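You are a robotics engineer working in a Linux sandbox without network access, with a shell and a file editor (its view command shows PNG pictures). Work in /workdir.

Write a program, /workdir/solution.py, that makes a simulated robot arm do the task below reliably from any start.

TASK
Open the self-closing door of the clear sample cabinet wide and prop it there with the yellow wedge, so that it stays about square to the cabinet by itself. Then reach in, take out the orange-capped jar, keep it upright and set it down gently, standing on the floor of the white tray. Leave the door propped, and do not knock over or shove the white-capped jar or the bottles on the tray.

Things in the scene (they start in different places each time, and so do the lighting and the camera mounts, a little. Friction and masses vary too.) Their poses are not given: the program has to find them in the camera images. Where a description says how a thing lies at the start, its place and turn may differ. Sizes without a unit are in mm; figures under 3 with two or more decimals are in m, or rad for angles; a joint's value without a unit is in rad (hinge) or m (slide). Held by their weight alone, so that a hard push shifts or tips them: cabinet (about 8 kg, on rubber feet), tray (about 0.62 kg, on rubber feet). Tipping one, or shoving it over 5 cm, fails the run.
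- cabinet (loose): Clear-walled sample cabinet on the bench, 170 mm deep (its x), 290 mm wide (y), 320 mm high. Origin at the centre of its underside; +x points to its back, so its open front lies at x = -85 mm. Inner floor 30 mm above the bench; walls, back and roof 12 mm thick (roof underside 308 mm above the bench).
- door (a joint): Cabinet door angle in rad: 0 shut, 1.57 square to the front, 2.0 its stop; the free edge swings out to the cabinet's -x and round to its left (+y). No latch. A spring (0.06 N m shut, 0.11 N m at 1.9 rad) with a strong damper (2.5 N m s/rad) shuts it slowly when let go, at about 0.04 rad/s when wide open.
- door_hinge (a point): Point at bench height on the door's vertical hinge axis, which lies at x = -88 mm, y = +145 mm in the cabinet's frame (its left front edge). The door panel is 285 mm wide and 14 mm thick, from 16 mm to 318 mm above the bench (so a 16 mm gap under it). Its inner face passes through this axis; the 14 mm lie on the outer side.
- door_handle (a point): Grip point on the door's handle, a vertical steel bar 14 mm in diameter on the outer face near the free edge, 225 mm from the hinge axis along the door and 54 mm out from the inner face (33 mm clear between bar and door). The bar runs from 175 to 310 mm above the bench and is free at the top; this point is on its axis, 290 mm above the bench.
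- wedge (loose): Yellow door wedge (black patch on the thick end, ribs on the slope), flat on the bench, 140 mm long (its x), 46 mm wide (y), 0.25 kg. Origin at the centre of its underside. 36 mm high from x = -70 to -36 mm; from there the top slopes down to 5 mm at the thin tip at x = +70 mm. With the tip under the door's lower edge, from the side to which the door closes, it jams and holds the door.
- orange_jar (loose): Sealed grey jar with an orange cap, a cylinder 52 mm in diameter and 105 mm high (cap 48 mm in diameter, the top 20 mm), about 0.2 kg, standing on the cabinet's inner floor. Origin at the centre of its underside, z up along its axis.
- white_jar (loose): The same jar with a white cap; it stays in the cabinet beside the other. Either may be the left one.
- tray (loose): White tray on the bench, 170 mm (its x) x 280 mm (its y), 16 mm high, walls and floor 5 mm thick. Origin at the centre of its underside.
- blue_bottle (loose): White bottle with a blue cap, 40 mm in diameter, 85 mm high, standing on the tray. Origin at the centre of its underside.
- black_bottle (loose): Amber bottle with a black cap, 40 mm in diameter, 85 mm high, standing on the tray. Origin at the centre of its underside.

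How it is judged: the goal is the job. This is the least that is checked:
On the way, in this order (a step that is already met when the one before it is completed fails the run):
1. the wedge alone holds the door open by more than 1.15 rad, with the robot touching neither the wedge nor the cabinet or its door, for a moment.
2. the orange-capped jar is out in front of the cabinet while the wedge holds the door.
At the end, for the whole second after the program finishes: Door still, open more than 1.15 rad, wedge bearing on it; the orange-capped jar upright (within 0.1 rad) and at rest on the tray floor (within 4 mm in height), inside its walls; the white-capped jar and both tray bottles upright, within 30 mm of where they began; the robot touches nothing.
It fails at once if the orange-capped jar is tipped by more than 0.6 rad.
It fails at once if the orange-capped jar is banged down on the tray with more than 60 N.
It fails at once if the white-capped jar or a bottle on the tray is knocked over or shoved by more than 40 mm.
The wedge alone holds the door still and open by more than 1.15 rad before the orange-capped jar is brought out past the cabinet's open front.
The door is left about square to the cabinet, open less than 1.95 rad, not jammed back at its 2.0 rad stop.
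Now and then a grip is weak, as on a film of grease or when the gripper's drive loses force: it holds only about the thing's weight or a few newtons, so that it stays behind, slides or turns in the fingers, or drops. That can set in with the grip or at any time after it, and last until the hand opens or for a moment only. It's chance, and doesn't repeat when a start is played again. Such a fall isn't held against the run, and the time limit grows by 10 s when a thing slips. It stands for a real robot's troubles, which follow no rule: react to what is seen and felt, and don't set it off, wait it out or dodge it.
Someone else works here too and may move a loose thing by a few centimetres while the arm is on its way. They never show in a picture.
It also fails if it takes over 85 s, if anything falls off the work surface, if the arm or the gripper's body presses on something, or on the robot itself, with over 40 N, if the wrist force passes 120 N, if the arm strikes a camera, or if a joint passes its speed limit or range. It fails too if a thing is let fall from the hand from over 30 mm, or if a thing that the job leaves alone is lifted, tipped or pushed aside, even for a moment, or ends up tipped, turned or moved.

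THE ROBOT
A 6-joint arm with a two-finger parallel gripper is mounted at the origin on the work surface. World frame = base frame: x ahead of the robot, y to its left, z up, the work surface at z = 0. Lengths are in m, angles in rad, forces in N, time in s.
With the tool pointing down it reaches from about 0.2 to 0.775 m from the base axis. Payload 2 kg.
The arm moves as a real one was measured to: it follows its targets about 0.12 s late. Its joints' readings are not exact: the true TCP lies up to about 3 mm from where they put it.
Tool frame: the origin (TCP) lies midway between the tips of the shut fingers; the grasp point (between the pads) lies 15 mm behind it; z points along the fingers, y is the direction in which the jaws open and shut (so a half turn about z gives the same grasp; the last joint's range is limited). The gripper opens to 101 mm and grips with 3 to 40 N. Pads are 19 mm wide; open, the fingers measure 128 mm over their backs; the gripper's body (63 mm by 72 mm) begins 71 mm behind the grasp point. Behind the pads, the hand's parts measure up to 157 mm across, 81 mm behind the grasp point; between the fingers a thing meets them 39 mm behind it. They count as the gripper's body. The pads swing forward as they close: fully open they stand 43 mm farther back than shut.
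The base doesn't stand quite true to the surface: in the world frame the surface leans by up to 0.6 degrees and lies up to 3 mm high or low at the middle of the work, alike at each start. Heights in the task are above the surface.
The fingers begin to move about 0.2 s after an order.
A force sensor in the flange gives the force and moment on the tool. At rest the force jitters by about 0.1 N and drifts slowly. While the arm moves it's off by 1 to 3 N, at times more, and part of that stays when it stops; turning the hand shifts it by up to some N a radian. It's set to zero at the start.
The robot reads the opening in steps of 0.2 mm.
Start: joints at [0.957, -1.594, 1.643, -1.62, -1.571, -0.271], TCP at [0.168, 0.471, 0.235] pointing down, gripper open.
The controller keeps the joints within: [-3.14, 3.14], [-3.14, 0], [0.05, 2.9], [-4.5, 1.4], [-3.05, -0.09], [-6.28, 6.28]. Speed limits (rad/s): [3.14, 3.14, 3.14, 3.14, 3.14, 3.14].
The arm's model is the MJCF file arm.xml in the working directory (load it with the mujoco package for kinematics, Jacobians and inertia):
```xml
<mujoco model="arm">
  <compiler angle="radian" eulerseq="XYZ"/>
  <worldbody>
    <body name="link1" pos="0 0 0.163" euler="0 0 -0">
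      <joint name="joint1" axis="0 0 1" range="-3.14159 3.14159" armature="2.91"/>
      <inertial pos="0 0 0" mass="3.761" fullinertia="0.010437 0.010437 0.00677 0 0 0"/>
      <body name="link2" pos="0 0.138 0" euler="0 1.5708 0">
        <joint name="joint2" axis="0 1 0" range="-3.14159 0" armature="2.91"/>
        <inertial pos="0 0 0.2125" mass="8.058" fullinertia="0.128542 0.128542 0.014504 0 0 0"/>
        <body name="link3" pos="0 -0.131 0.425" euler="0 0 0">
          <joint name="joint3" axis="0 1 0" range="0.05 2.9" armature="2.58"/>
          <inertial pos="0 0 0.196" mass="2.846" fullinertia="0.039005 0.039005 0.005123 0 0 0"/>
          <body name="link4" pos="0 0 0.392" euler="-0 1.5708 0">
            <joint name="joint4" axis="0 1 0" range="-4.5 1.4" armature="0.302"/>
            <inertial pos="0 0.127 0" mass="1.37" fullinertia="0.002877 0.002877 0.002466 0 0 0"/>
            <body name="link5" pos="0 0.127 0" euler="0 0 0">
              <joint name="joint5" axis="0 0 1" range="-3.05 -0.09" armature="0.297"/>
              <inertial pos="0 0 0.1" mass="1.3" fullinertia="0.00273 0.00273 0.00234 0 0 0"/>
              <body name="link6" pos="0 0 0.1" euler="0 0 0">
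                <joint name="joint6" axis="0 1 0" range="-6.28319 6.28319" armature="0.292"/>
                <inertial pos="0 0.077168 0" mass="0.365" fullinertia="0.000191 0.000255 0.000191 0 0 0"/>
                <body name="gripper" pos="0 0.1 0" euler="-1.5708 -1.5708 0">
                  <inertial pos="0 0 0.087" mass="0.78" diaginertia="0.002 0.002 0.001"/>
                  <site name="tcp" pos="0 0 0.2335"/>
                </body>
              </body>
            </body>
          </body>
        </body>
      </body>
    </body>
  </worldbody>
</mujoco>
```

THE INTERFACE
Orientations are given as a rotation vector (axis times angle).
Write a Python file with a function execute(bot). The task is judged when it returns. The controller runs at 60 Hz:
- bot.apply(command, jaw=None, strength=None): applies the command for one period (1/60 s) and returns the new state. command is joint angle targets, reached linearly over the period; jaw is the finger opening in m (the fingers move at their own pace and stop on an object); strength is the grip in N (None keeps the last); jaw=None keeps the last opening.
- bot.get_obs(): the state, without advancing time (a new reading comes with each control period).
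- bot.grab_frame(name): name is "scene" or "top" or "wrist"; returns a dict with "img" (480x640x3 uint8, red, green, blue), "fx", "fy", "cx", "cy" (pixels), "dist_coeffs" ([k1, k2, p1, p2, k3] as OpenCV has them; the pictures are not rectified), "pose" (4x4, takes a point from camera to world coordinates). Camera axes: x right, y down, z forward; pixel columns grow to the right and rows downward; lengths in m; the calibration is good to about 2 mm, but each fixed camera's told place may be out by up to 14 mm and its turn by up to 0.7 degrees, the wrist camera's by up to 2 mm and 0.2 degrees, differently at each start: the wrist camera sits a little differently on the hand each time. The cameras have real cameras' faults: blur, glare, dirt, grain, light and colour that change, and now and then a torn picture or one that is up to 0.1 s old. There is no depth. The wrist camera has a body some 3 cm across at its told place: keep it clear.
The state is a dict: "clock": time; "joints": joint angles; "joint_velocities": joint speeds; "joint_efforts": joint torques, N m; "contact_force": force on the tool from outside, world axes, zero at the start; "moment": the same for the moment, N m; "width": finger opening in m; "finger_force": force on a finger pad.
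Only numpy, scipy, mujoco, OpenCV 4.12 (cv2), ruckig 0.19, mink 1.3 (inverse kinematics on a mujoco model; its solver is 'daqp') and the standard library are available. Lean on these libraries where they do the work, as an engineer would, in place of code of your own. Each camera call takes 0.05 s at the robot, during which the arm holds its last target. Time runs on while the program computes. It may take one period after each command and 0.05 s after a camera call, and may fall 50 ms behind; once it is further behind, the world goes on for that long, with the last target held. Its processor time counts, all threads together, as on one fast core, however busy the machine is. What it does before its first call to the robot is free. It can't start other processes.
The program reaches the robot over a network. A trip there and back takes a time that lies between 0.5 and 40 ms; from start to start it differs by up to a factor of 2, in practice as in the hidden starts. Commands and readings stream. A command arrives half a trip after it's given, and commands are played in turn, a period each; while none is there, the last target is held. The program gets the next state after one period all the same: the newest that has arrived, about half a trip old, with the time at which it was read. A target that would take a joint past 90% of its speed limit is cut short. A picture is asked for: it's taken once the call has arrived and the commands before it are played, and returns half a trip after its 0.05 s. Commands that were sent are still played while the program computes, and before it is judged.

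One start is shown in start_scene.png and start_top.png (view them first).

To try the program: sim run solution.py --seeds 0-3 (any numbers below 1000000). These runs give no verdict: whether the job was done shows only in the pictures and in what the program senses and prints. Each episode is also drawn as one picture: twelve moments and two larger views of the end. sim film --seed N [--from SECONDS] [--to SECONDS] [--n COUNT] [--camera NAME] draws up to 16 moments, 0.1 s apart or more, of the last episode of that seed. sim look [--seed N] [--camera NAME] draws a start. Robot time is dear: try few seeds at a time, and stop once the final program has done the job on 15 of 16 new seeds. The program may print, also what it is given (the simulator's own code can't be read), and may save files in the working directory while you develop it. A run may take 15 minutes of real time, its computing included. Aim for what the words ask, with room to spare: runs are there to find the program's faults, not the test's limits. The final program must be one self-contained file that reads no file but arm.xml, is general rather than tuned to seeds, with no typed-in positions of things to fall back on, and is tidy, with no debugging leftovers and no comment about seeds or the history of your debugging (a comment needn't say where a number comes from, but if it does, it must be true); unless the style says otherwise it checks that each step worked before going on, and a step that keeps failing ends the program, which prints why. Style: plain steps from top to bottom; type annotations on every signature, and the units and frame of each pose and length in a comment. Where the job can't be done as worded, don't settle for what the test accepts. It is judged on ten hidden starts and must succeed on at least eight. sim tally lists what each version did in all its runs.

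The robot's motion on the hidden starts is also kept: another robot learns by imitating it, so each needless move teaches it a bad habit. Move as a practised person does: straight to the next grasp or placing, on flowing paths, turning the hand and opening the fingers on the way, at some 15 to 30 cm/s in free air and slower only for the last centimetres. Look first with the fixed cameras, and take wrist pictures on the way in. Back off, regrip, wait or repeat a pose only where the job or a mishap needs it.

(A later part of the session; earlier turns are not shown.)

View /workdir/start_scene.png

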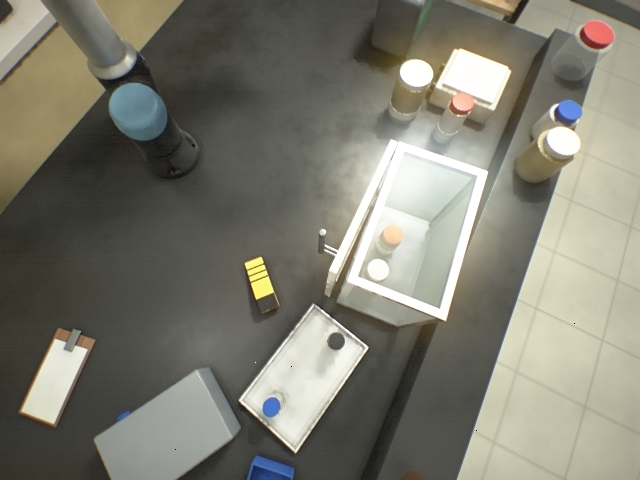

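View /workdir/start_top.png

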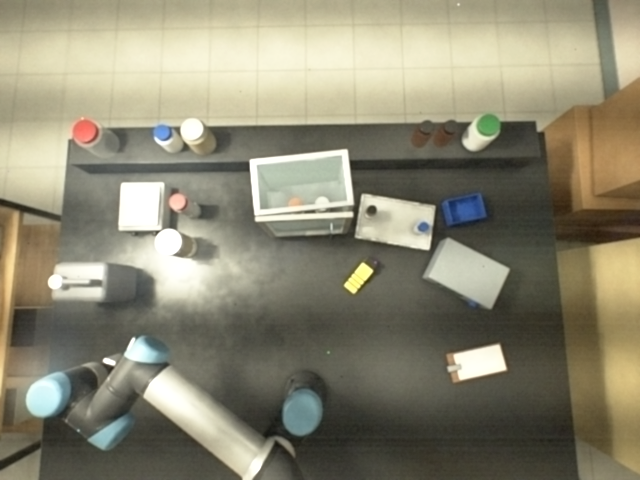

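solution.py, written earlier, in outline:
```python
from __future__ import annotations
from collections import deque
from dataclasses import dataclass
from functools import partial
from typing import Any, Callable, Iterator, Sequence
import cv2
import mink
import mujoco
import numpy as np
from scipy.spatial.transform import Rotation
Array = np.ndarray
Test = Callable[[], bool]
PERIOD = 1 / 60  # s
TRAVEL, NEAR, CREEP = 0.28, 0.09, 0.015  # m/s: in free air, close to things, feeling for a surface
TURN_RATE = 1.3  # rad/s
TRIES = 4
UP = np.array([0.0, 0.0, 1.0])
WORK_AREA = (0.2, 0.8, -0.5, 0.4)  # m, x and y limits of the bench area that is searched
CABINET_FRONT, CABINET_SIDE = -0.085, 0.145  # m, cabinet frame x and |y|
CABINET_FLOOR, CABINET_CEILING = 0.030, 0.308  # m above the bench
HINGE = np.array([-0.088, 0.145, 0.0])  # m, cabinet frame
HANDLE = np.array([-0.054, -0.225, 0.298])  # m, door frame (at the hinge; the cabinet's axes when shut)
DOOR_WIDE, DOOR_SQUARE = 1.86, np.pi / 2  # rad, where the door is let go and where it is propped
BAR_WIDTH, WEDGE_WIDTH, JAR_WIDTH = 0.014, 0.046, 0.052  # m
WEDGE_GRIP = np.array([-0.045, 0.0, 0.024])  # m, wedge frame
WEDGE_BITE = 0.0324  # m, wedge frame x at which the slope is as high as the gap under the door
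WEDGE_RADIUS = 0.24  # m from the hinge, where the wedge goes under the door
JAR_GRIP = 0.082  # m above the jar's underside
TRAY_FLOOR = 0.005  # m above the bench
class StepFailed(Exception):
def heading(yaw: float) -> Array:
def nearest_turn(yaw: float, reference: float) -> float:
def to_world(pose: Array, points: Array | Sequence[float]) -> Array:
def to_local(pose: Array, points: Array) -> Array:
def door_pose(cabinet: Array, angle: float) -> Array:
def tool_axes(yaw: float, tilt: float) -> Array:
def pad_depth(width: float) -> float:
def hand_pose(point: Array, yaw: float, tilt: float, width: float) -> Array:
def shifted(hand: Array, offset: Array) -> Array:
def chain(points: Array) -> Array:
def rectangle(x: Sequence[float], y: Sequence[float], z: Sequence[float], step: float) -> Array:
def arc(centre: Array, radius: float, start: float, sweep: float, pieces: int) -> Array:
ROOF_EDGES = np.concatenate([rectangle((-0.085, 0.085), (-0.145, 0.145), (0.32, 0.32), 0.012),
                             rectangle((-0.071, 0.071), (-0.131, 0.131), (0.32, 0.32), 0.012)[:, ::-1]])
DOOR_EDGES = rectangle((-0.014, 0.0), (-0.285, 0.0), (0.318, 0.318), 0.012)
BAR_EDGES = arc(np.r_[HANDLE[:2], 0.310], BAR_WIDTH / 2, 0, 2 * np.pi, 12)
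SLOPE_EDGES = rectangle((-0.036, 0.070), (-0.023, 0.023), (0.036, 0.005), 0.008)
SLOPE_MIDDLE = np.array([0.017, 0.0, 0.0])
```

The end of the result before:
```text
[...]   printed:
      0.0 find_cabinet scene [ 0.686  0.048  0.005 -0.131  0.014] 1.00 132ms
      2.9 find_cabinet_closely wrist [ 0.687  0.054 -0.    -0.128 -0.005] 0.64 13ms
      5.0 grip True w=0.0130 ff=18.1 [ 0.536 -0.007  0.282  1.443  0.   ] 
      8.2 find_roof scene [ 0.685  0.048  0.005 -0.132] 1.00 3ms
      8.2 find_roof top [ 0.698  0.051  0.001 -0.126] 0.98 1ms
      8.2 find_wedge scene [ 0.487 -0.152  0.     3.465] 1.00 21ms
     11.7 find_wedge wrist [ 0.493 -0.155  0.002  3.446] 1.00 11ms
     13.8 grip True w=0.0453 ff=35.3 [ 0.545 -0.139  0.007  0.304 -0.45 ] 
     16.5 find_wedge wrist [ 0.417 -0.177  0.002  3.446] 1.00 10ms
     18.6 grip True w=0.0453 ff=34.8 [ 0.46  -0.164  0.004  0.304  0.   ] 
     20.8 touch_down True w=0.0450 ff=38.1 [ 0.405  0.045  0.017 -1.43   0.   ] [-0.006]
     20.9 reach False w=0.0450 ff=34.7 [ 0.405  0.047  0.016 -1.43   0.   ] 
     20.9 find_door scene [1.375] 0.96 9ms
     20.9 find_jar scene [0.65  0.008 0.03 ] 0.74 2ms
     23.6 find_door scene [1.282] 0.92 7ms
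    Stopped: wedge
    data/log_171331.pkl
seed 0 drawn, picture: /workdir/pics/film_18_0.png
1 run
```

```bash
cd /workdir; cat > dev/plot.py <<'E'
import sys,pickle,glob,os,cv2,numpy as np
sys.path.insert(0,'.')
import solution as S, mujoco
def load(k): return pickle.load(open(f'data/log_{k}.pkl','rb'))
m=mujoco.MjModel.from_xml_path('arm.xml');d=mujoco.MjData(m)
def fk(q):
    d.qpos[:]=q;mujoco.mj_kinematics(m,d);return d.site_xpos[0].copy()
def plot(L,t0=0,t1=99,fn='pics/p.png'):
    st=[s for s in L['states'] if t0<=s[3]['clock']<=t1]
    t=np.array([s[3]['clock'] for s in st]);P=np.array([fk(s[3]['joints']) for s in st]);C=np.array([fk(s[0]) for s in st])
    rows=[('force',np.array([s[3]['contact_force'] for s in st])),('width mm,ff',np.array([[s[3]['width']*1000,s[3]['finger_force']] for s in st])),('z',np.c_[P[:,2],C[:,2]]),('speed',np.linalg.norm(np.gradient(P,axis=0)*60,axis=1)[:,None])]
    im=np.full((260*len(rows),1600,3),255,np.uint8)
    X=60+(t-t[0])/(t[-1]-t[0])*1520
    for k,(n,Y) in enumerate(rows):
        lo,hi=Y.min(),Y.max()
        if n=='force': lo,hi=max(lo,-30),min(hi,30)
        f=lambda y:260*k+245-(np.clip(y,lo,hi)-lo)/(hi-lo+1e-9)*230
        for y in np.linspace(lo,hi,7): cv2.line(im,(60,int(f(y))),(1580,int(f(y))),(220,)*3);cv2.putText(im,'%.3g'%y,(0,int(f(y))),0,.4,(0,0,0))
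        for s in np.arange(np.ceil(t[0]),t[-1]):
            x=int(np.interp(s,t,X));cv2.line(im,(x,260*k+15),(x,260*k+245),(220,)*3);cv2.putText(im,'%d'%s,(x,260*k+257),0,.4,(0,0,0))
        for c,col in zip(Y.T,[(0,0,255),(0,160,0),(255,0,0)]): cv2.polylines(im,[np.c_[X,f(c)].astype(np.int32)],False,col)
        cv2.putText(im,n,(70,260*k+14),0,.5,(0,0,0))
    cv2.imwrite(fn,im)
def frames(L,idx=None,fn='pics/f.png'):
    ims=[]
    F={f[2]:f for f in L['finds']}
    for i,(n,t,f,o) in enumerate(L['frames']):
        if idx is not None and i not in idx: continue
        im=f['img'][...,::-1].copy()
        if i in F:
            name,args,_,(r,q),eye=F[i]; v=S.View(f,eye-f['pose'][:3,3],None)
            e=None
            if 'cabinet' in name: e=S.cabinet_edges(r)
            elif 'roof' in name: e=S.to_world(r,S.ROOF_EDGES)
            elif 'wedge' in name: e=S.to_world(r,S.SLOPE_EDGES)
            elif 'door' in name: e=S.to_world(S.door_pose(args[0],r[0]),S.DOOR_EDGES)
            elif 'jar' in name: e=S.cap_edges(eye,r)
            elif 'tray' in name: e=np.concatenate([S.to_world(r[0],S.TRAY_EDGES)]+[S.to_world(b,S.BOTTLE_EDGES) for b in r[1:]])
            if e is not None:
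              for a,b in v.project(e): cv2.line(im,tuple(np.rint(a*16).astype(int).tolist()),tuple(np.rint((a+.6*(b-a))*16).astype(int).tolist()),(255,0,255),1,cv2.LINE_AA,4)
        cv2.putText(im,'%d %s %.1f'%(i,n,t),(5,15),0,.5,(0,255,255)); ims.append(im)
    while len(ims)%3: ims.append(0*ims[0])
    cv2.imwrite(fn,np.vstack([np.hstack(ims[i:i+3]) for i in range(0,len(ims),3)]))
if __name__=='__main__':
    L=load(sys.argv[1]); plot(L,*map(float,sys.argv[2:4])); frames(L,eval(sys.argv[4]) if len(sys.argv)>4 else None)
E
python dev/plot.py 171331
```

View /workdir/pics/p.png

View /workdir/pics/f.png

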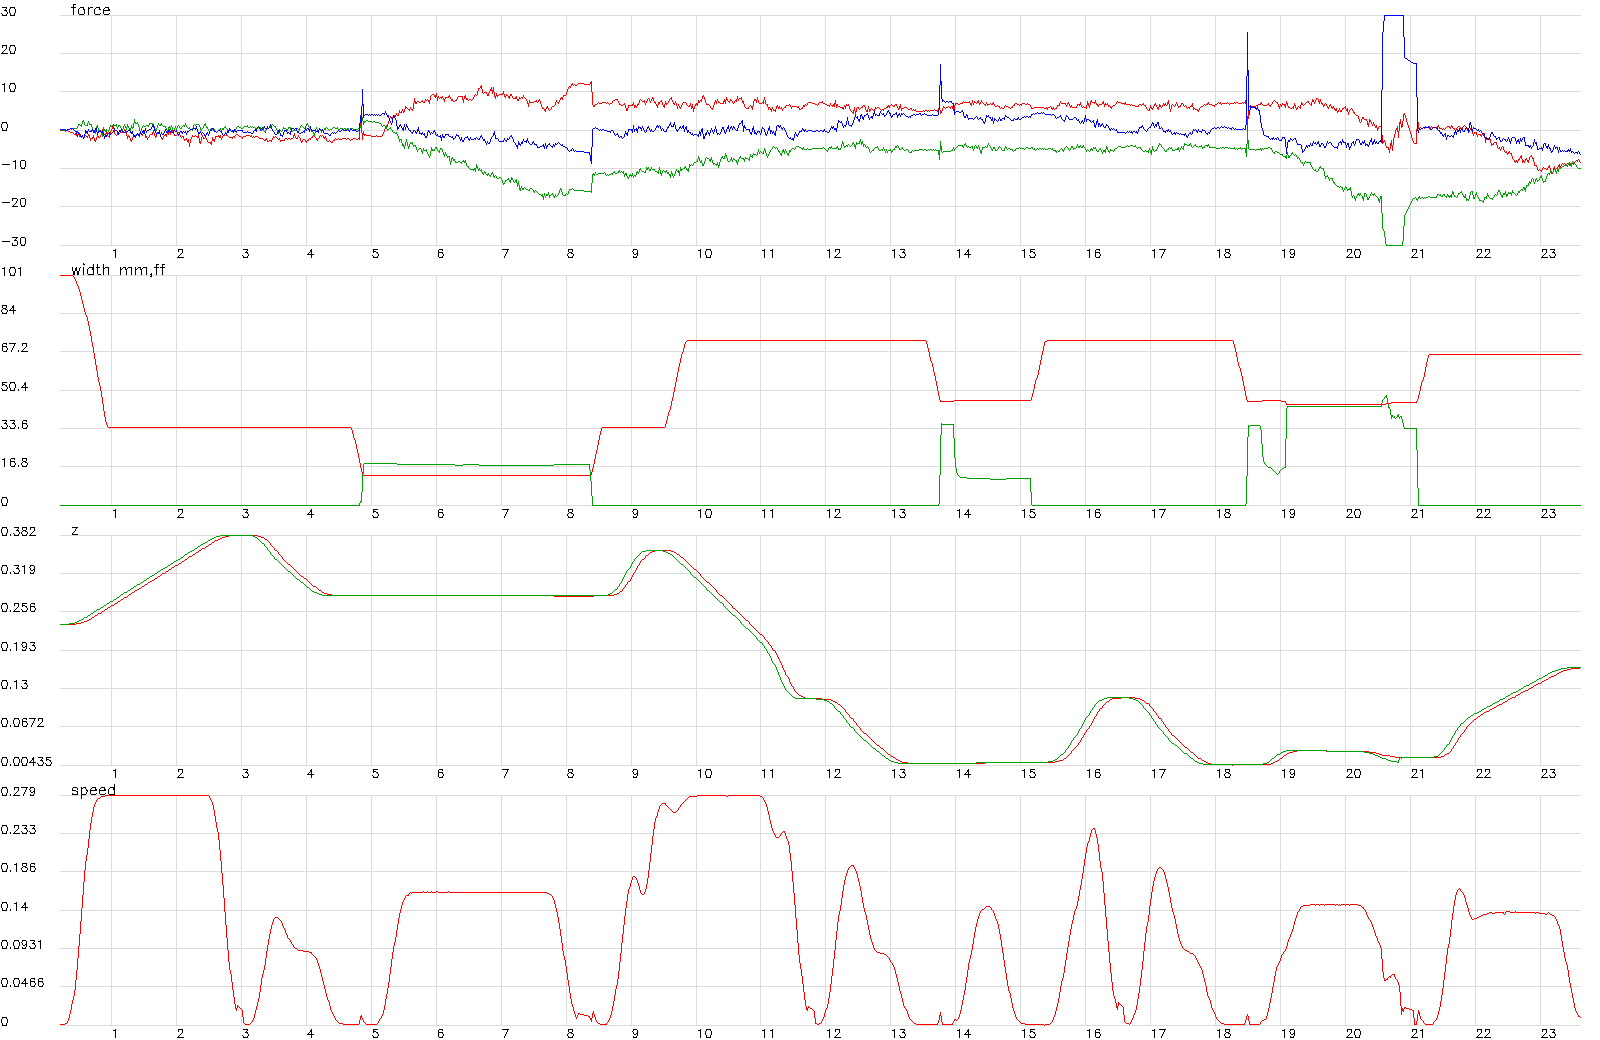

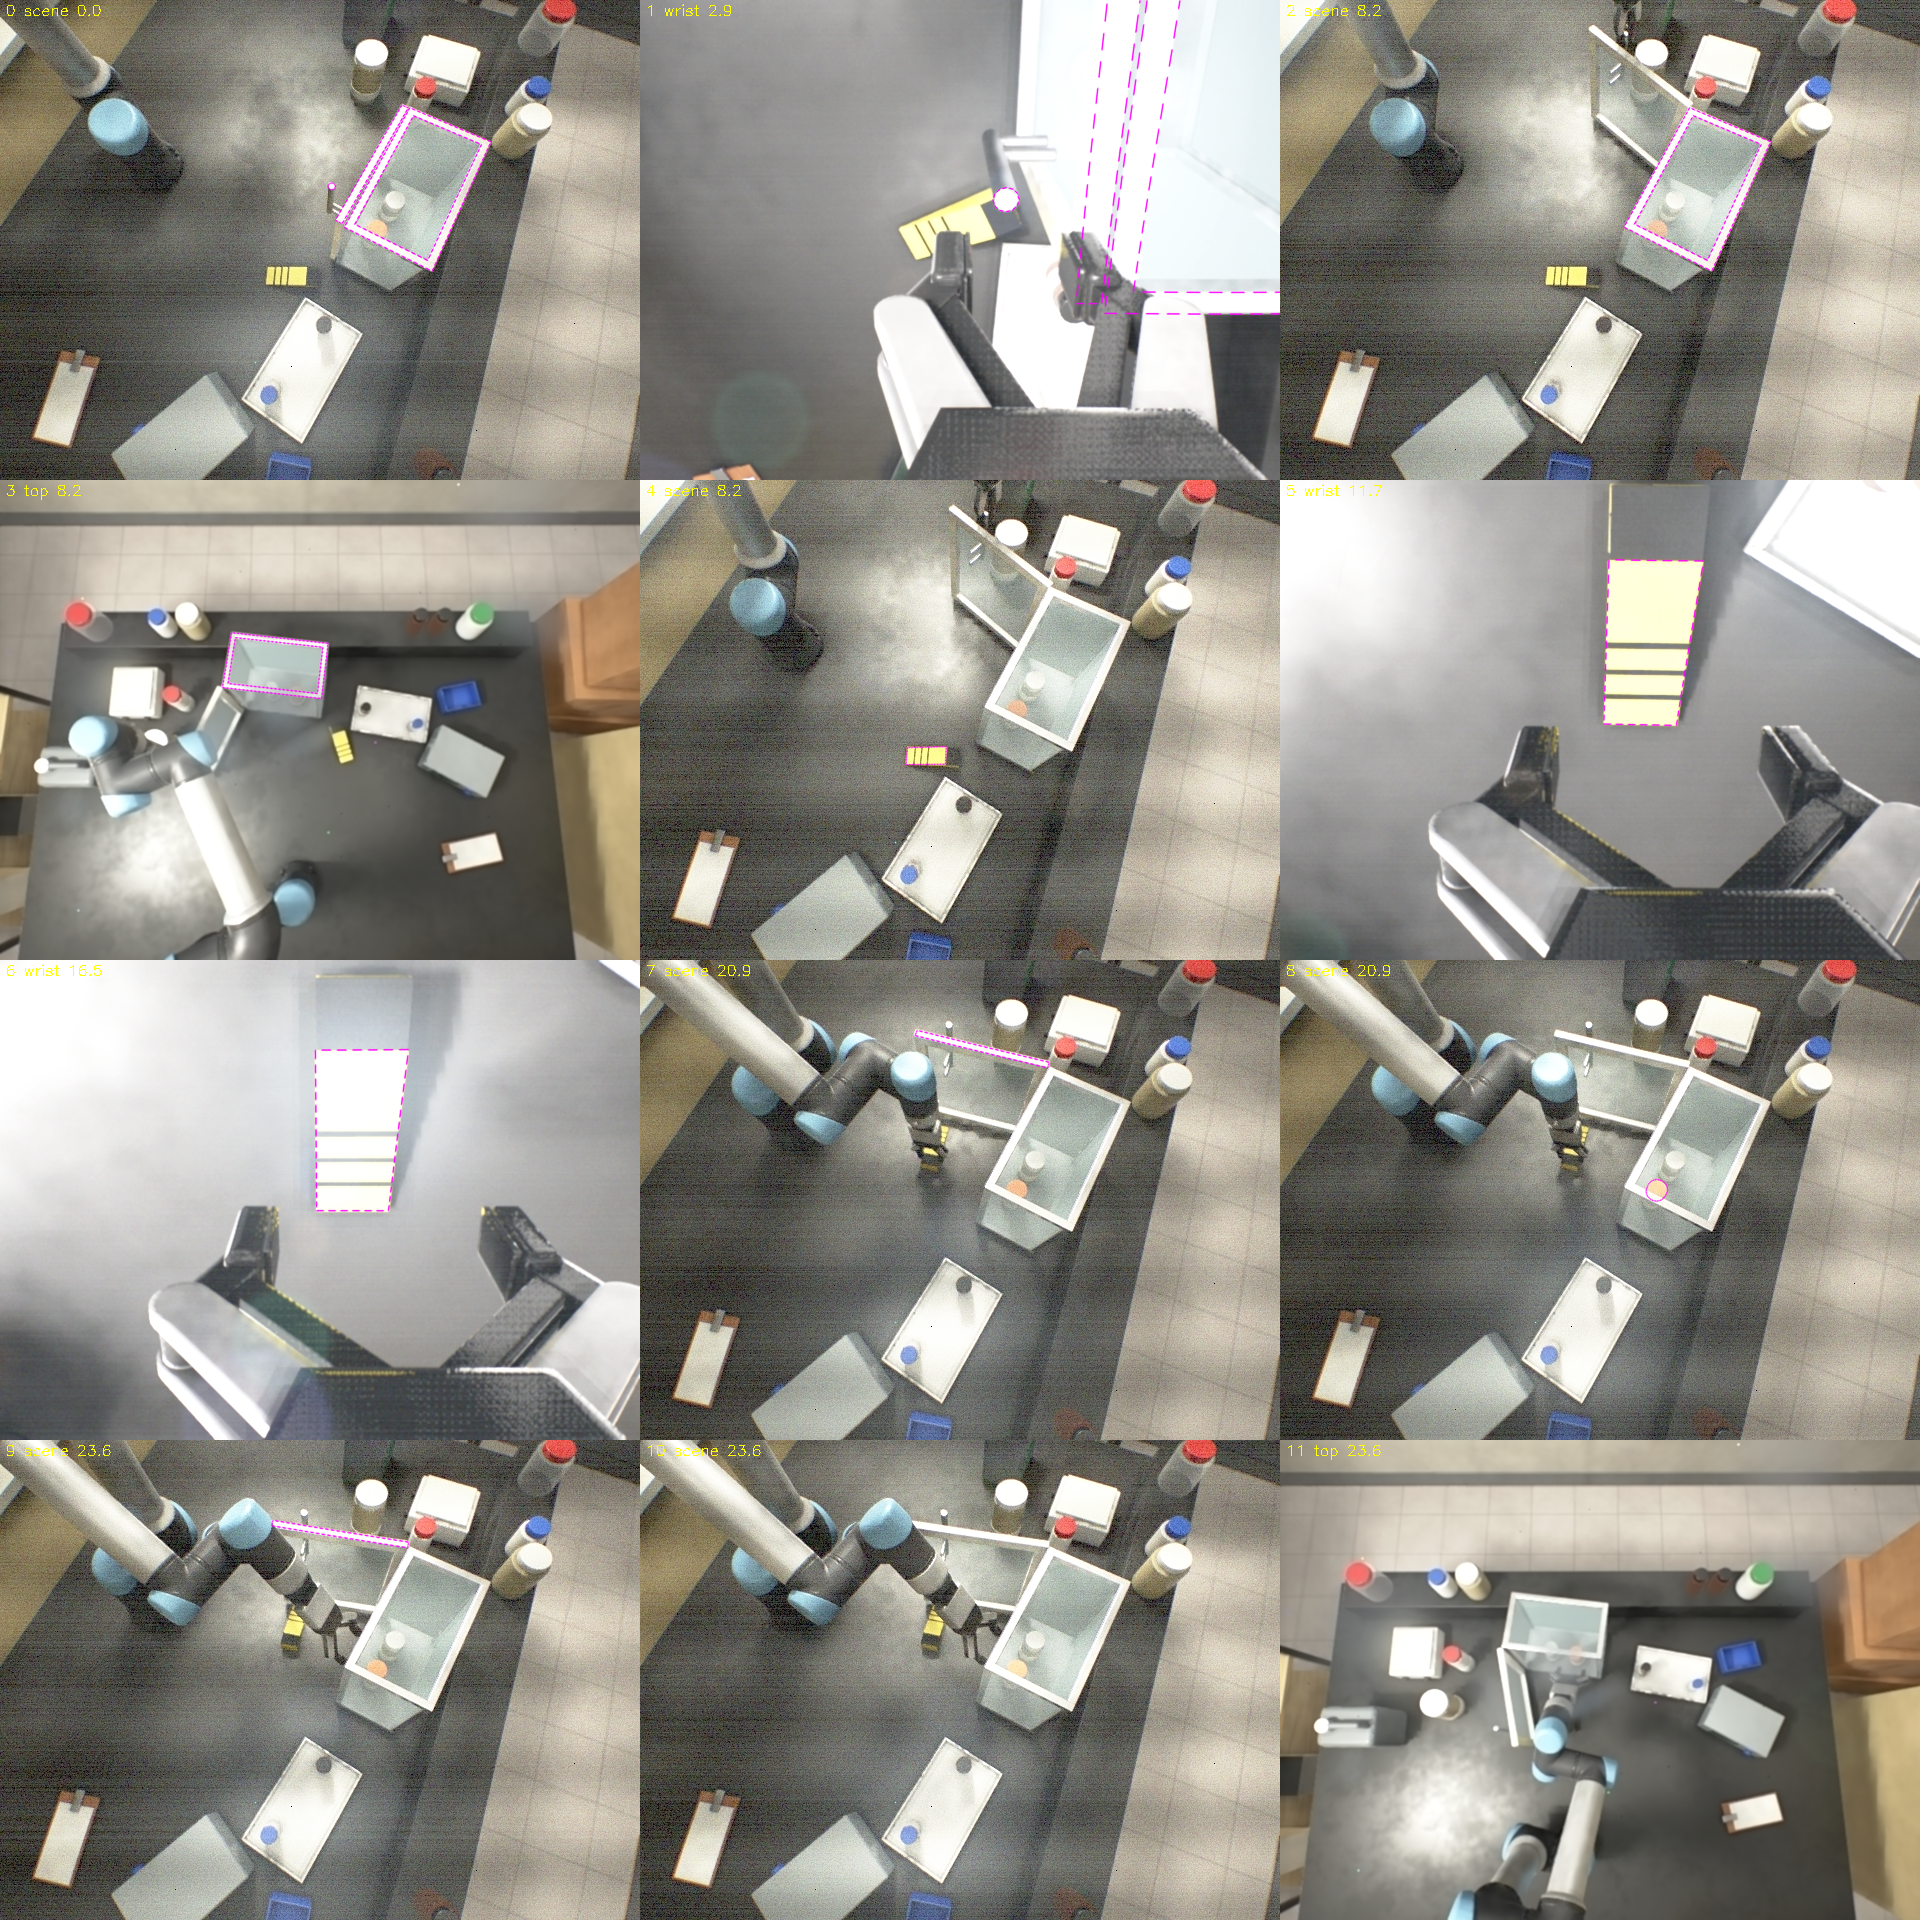

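```bash
cd /workdir; cat > dev/dump.py <<'E'
import sys;sys.path.insert(0,'dev')
from plot import *
np.set_printoptions(precision=2,suppress=True,linewidth=200)
L=load(sys.argv[1]);t0,t1=map(float,sys.argv[2:4]);k=int(sys.argv[4])
for q,j,s,st in [s for s in L['states'] if t0<=s[3]['clock']<=t1][::k]:
    print('%.2f'%st['clock'],1000*fk(q),1000*fk(st['joints']),st['contact_force'],st['moment'],'%.1f %.1f'%(st['width']*1000,st['finger_force']),j,s)
E
python dev/dump.py 171331 18.3 19.3 2;python dev/dump.py 171331 20.4 21.3 2; sim film --seed 0 --from 18.3 --to 21.3 --n 12 --camera wrist
```

```text
18.31 [ 460.27 -163.67    4.36] [ 460.28 -163.67    4.37] [ 6.93 -4.99  0.43] [-0.17 -0.26 -0.08] 68.0 0.0 0.0 35.0
18.34 [ 460.27 -163.67    4.36] [ 460.28 -163.68    4.37] [ 7.08 -4.99  0.01] [-0.18 -0.26 -0.08] 63.8 0.0 0.0 35.0
18.38 [ 460.27 -163.67    4.36] [ 460.27 -163.67    4.36] [ 6.84 -4.64  0.24] [-0.17 -0.26 -0.07] 59.5 0.0 0.0 35.0
18.41 [ 460.27 -163.67    4.36] [ 460.27 -163.67    4.36] [ 7.09 -4.88  0.22] [-0.16 -0.27 -0.06] 55.4 0.0 0.0 35.0
18.44 [ 460.27 -163.67    4.36] [ 460.27 -163.67    4.35] [ 7.18 -4.76  0.07] [-0.17 -0.25 -0.06] 51.0 0.0 0.0 35.0
18.48 [ 460.27 -163.67    4.36] [ 460.32 -163.78    4.4 ] [ 8.42 -6.99  2.36] [-0.71 -0.53 -0.05] 46.9 0.5 0.0 35.0
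18.51 [ 460.27 -163.67    4.36] [ 460.55 -163.94    4.72] [ 6.59 -4.87  6.21] [-0.29 -0.24 -0.04] 45.3 34.8 0.0 35.0
18.54 [ 460.27 -163.67    4.36] [ 460.56 -163.93    4.72] [ 6.38 -4.98  6.03] [-0.19 -0.13 -0.03] 45.3 34.7 0.0 35.0
18.57 [ 460.27 -163.67    4.36] [ 460.56 -163.94    4.72] [ 6.23 -5.03  5.99] [-0.2  -0.09 -0.04] 45.3 34.8 0.0 35.0
18.61 [ 460.27 -163.67    4.37] [ 460.57 -163.93    4.72] [ 6.07 -5.28  5.8 ] [-0.21 -0.1  -0.04] 45.3 34.8 0.0 35.0
18.64 [ 460.27 -163.67    4.44] [ 460.55 -163.93    4.71] [ 6.01 -5.17  5.91] [-0.23 -0.12 -0.03] 45.3 34.8 0.0 35.0
18.68 [ 460.27 -163.67    4.65] [ 460.55 -163.93    4.72] [ 6.62 -5.1   5.21] [-0.27 -0.18 -0.02] 45.3 34.8 0.0 35.0
18.71 [ 460.27 -163.67    5.13] [ 460.52 -163.9     4.7 ] [ 7.23 -5.28  0.6 ] [-0.41 -0.47 -0.05] 45.3 31.3 0.0 35.0
18.74 [ 460.27 -163.67    5.99] [ 460.37 -163.79    4.66] [ 6.28 -5.21 -0.81] [-0.31 -0.33 -0.03] 45.6 19.6 0.0 35.0
18.77 [ 460.27 -163.66    7.35] [ 460.24 -163.68    4.77] [ 6.49 -4.84 -1.8 ] [-0.28 -0.31 -0.05] 45.6 17.3 0.0 35.0
18.81 [ 460.25 -163.6     9.22] [ 460.16 -163.63    5.17] [ 6.86 -4.44 -1.67] [-0.31 -0.29 -0.05] 45.6 16.6 0.0 35.0
18.84 [ 460.18 -163.39   11.55] [ 460.11 -163.6     5.95] [ 6.13 -4.85 -2.54] [-0.35 -0.3  -0.05] 45.6 16.2 0.0 35.0
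18.88 [ 460.04 -162.92   14.23] [ 460.07 -163.55    7.15] [ 6.82 -5.32 -2.53] [-0.39 -0.31 -0.04] 45.6 15.6 0.0 35.0
18.91 [ 459.78 -162.09   17.05] [ 460.04 -163.45    8.78] [ 7.68 -6.03 -2.36] [-0.44 -0.33 -0.05] 45.6 14.7 0.0 35.0
18.94 [ 459.38 -160.77   19.82] [ 459.97 -163.23   10.83] [ 7.08 -5.51 -2.35] [-0.46 -0.32 -0.02] 45.6 13.7 0.0 35.0
18.98 [ 458.8  -158.89   22.33] [ 459.86 -162.79   13.2 ] [ 5.59 -6.06 -2.66] [-0.47 -0.28 -0.02] 45.6 14.4 0.0 35.0
19.01 [ 458.03 -156.42   24.42] [ 459.64 -162.01   15.72] [ 6.09 -6.45 -2.69] [-0.45 -0.31 -0.03] 45.4 15.7 0.0 35.0
19.04 [ 457.09 -153.36   26.01] [ 459.32 -160.83   18.27] [ 6.58 -7.   -1.93] [-0.5  -0.33 -0.03] 45.4 16.2 0.0 35.0
19.07 [ 455.99 -149.78   27.07] [ 458.83 -159.16   20.67] [ 5.98 -6.88 -2.5 ] [-0.48 -0.31 -0.05] 45.4 16.3 0.0 35.0
19.11 [ 454.75 -145.76   27.68] [ 458.13 -156.92   22.72] [ 6.65 -5.91 -3.6 ] [-0.21 -0.45 -0.06] 44.2 43.2 0.0 35.0
19.14 [ 453.42 -141.44   27.97] [ 457.23 -154.06   24.34] [ 5.84 -7.12 -2.9 ] [-0.32 -0.25 -0.06] 44.2 43.2 0.0 35.0
19.18 [ 452.02 -136.91   28.05] [ 456.26 -150.83   25.65] [ 5.93 -5.76 -2.7 ] [-0.31 -0.32 -0.05] 44.2 43.2 0.0 35.0
19.21 [ 450.6  -132.29   28.04] [ 455.17 -147.16   26.57] [ 7.04 -6.57 -2.17] [-0.31 -0.36 -0.07] 44.2 43.2 0.0 35.0
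19.24 [ 449.16 -127.65   27.99] [ 453.91 -143.12   27.14] [ 5.22 -6.69 -2.8 ] [-0.29 -0.31 -0.06] 44.2 43.2 0.0 35.0
19.27 [ 447.73 -123.     27.94] [ 452.58 -138.82   27.45] [ 6.09 -7.2  -3.74] [-0.29 -0.33 -0.08] 44.2 43.3 0.0 35.0
20.41 [401.8   29.42  22.56] [404.82  17.02  25.18] [  1.27 -16.73  -3.76] [-0.61 -0.04 -0.17] 44.2 43.3 0.0 35.0
20.44 [401.26  32.29  21.32] [403.83  20.75  24.52] [  1.32 -16.54  -2.51] [-0.6  -0.05 -0.18] 44.2 43.3 0.0 35.0
20.48 [400.8   34.98  19.97] [402.99  24.22  23.71] [  1.2  -17.45  -2.97] [-0.61 -0.05 -0.17] 44.2 43.3 0.0 35.0
20.51 [400.4   37.55  18.53] [402.25  27.46  22.71] [  0.49 -17.77  -3.62] [-0.62 -0.04 -0.16] 44.2 43.3 0.0 35.0
20.54 [400.04  40.04  17.06] [401.62  30.48  21.58] [  1.   -17.34  -2.87] [-0.62 -0.04 -0.17] 44.2 43.3 0.0 35.0
20.57 [399.7   42.45  15.61] [401.13  33.23  20.37] [ -3.57 -25.59  24.24] [-3.33  1.57 -0.01] 44.2 45.8 0.0 35.0
20.61 [399.37  44.76  14.21] [401.81  34.85  20.01] [ -3.45 -29.16  43.33] [-4.48  2.11  0.02] 44.2 47.5 0.0 35.0
20.64 [399.07  46.9   12.91] [402.61  36.47  19.73] [ -4.47 -34.59  60.6 ] [-6.08  2.71  0.02] 44.3 46.0 0.0 35.0
20.68 [398.8   48.8   11.76] [403.37  38.17  19.33] [ -5.84 -38.11  73.89] [-7.43  2.76 -0.03] 44.6 42.6 0.0 35.0
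20.71 [398.57  50.43  10.77] [404.11  39.88  18.88] [ -2.81 -38.46  75.77] [-7.51  1.4  -0.1 ] 44.8 38.1 0.0 35.0
20.74 [398.38  51.75   9.97] [404.6   41.75  18.22] [ -2.5  -38.98  78.9 ] [-7.66  0.77 -0.11] 44.8 38.2 0.0 35.0
20.77 [398.24  52.75   9.37] [404.8  43.6  17.4] [ -0.31 -40.41  76.96] [-7.95  0.09 -0.16] 44.8 38.1 0.0 35.0
20.81 [398.14  53.45   8.94] [404.92  45.23  16.63] [ -1.98 -39.53  85.31] [-8.02  0.06 -0.16] 45.0 39.5 0.0 35.0
20.84 [404.92  45.23  16.63] [404.91  46.61  15.89] [  2.72 -40.    77.64] [-7.87 -0.89 -0.28] 45.0 38.6 0.0 35.0
20.88 [404.91  45.24  16.63] [405.17  46.89  16.04] [  0.9  -33.08  55.1 ] [-5.65 -0.31 -0.17] 45.0 36.9 0.0 35.0
20.91 [405.17  46.89  16.04] [405.37  46.66  16.48] [  4.24 -22.35  18.96] [-1.96 -1.75 -0.2 ] 45.0 33.6 0.066 35.0
21.06 [405.17  46.89  16.04] [405.85  46.62  16.8 ] [ -3.57 -17.94  17.32] [-0.63  0.99 -0.25] 45.0 33.5 0.066 35.0
21.09 [405.17  46.89  16.04] [405.87  46.63  16.81] [ -3.57 -17.88  17.39] [-0.65  1.1  -0.24] 45.0 33.5 0.066 35.0
21.12 [405.17  46.89  16.04] [405.68  46.72  16.61] [  0.38 -17.75  -0.57] [-0.64  0.04 -0.16] 47.0 0.0 0.066 35.0
21.16 [405.17  46.89  16.04] [405.34  46.83  16.28] [  0.72 -17.85   0.05] [-0.6  -0.   -0.17] 51.0 0.0 0.066 35.0
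21.19 [405.17  46.89  16.04] [405.21  46.88  16.13] [  0.77 -17.75   0.6 ] [-0.6  -0.01 -0.16] 55.2 0.0 0.066 35.0
21.23 [405.17  46.89  16.04] [405.17  46.89  16.08] [  0.93 -17.83   0.58] [-0.61 -0.03 -0.18] 59.4 0.0 0.066 35.0
21.26 [405.17  46.89  16.05] [405.16  46.89  16.05] [  0.65 -17.72   0.74] [-0.6  -0.02 -0.16] 63.7 0.0 0.066 35.0
21.29 [405.17  46.89  16.14] [405.16  46.89  16.05] [  0.87 -17.46   0.34] [-0.61 -0.03 -0.18] 65.8 0.0 0.066 35.0
picture: /workdir/pics/part_0_0.png
```

View /workdir/pics/part_0_0.png

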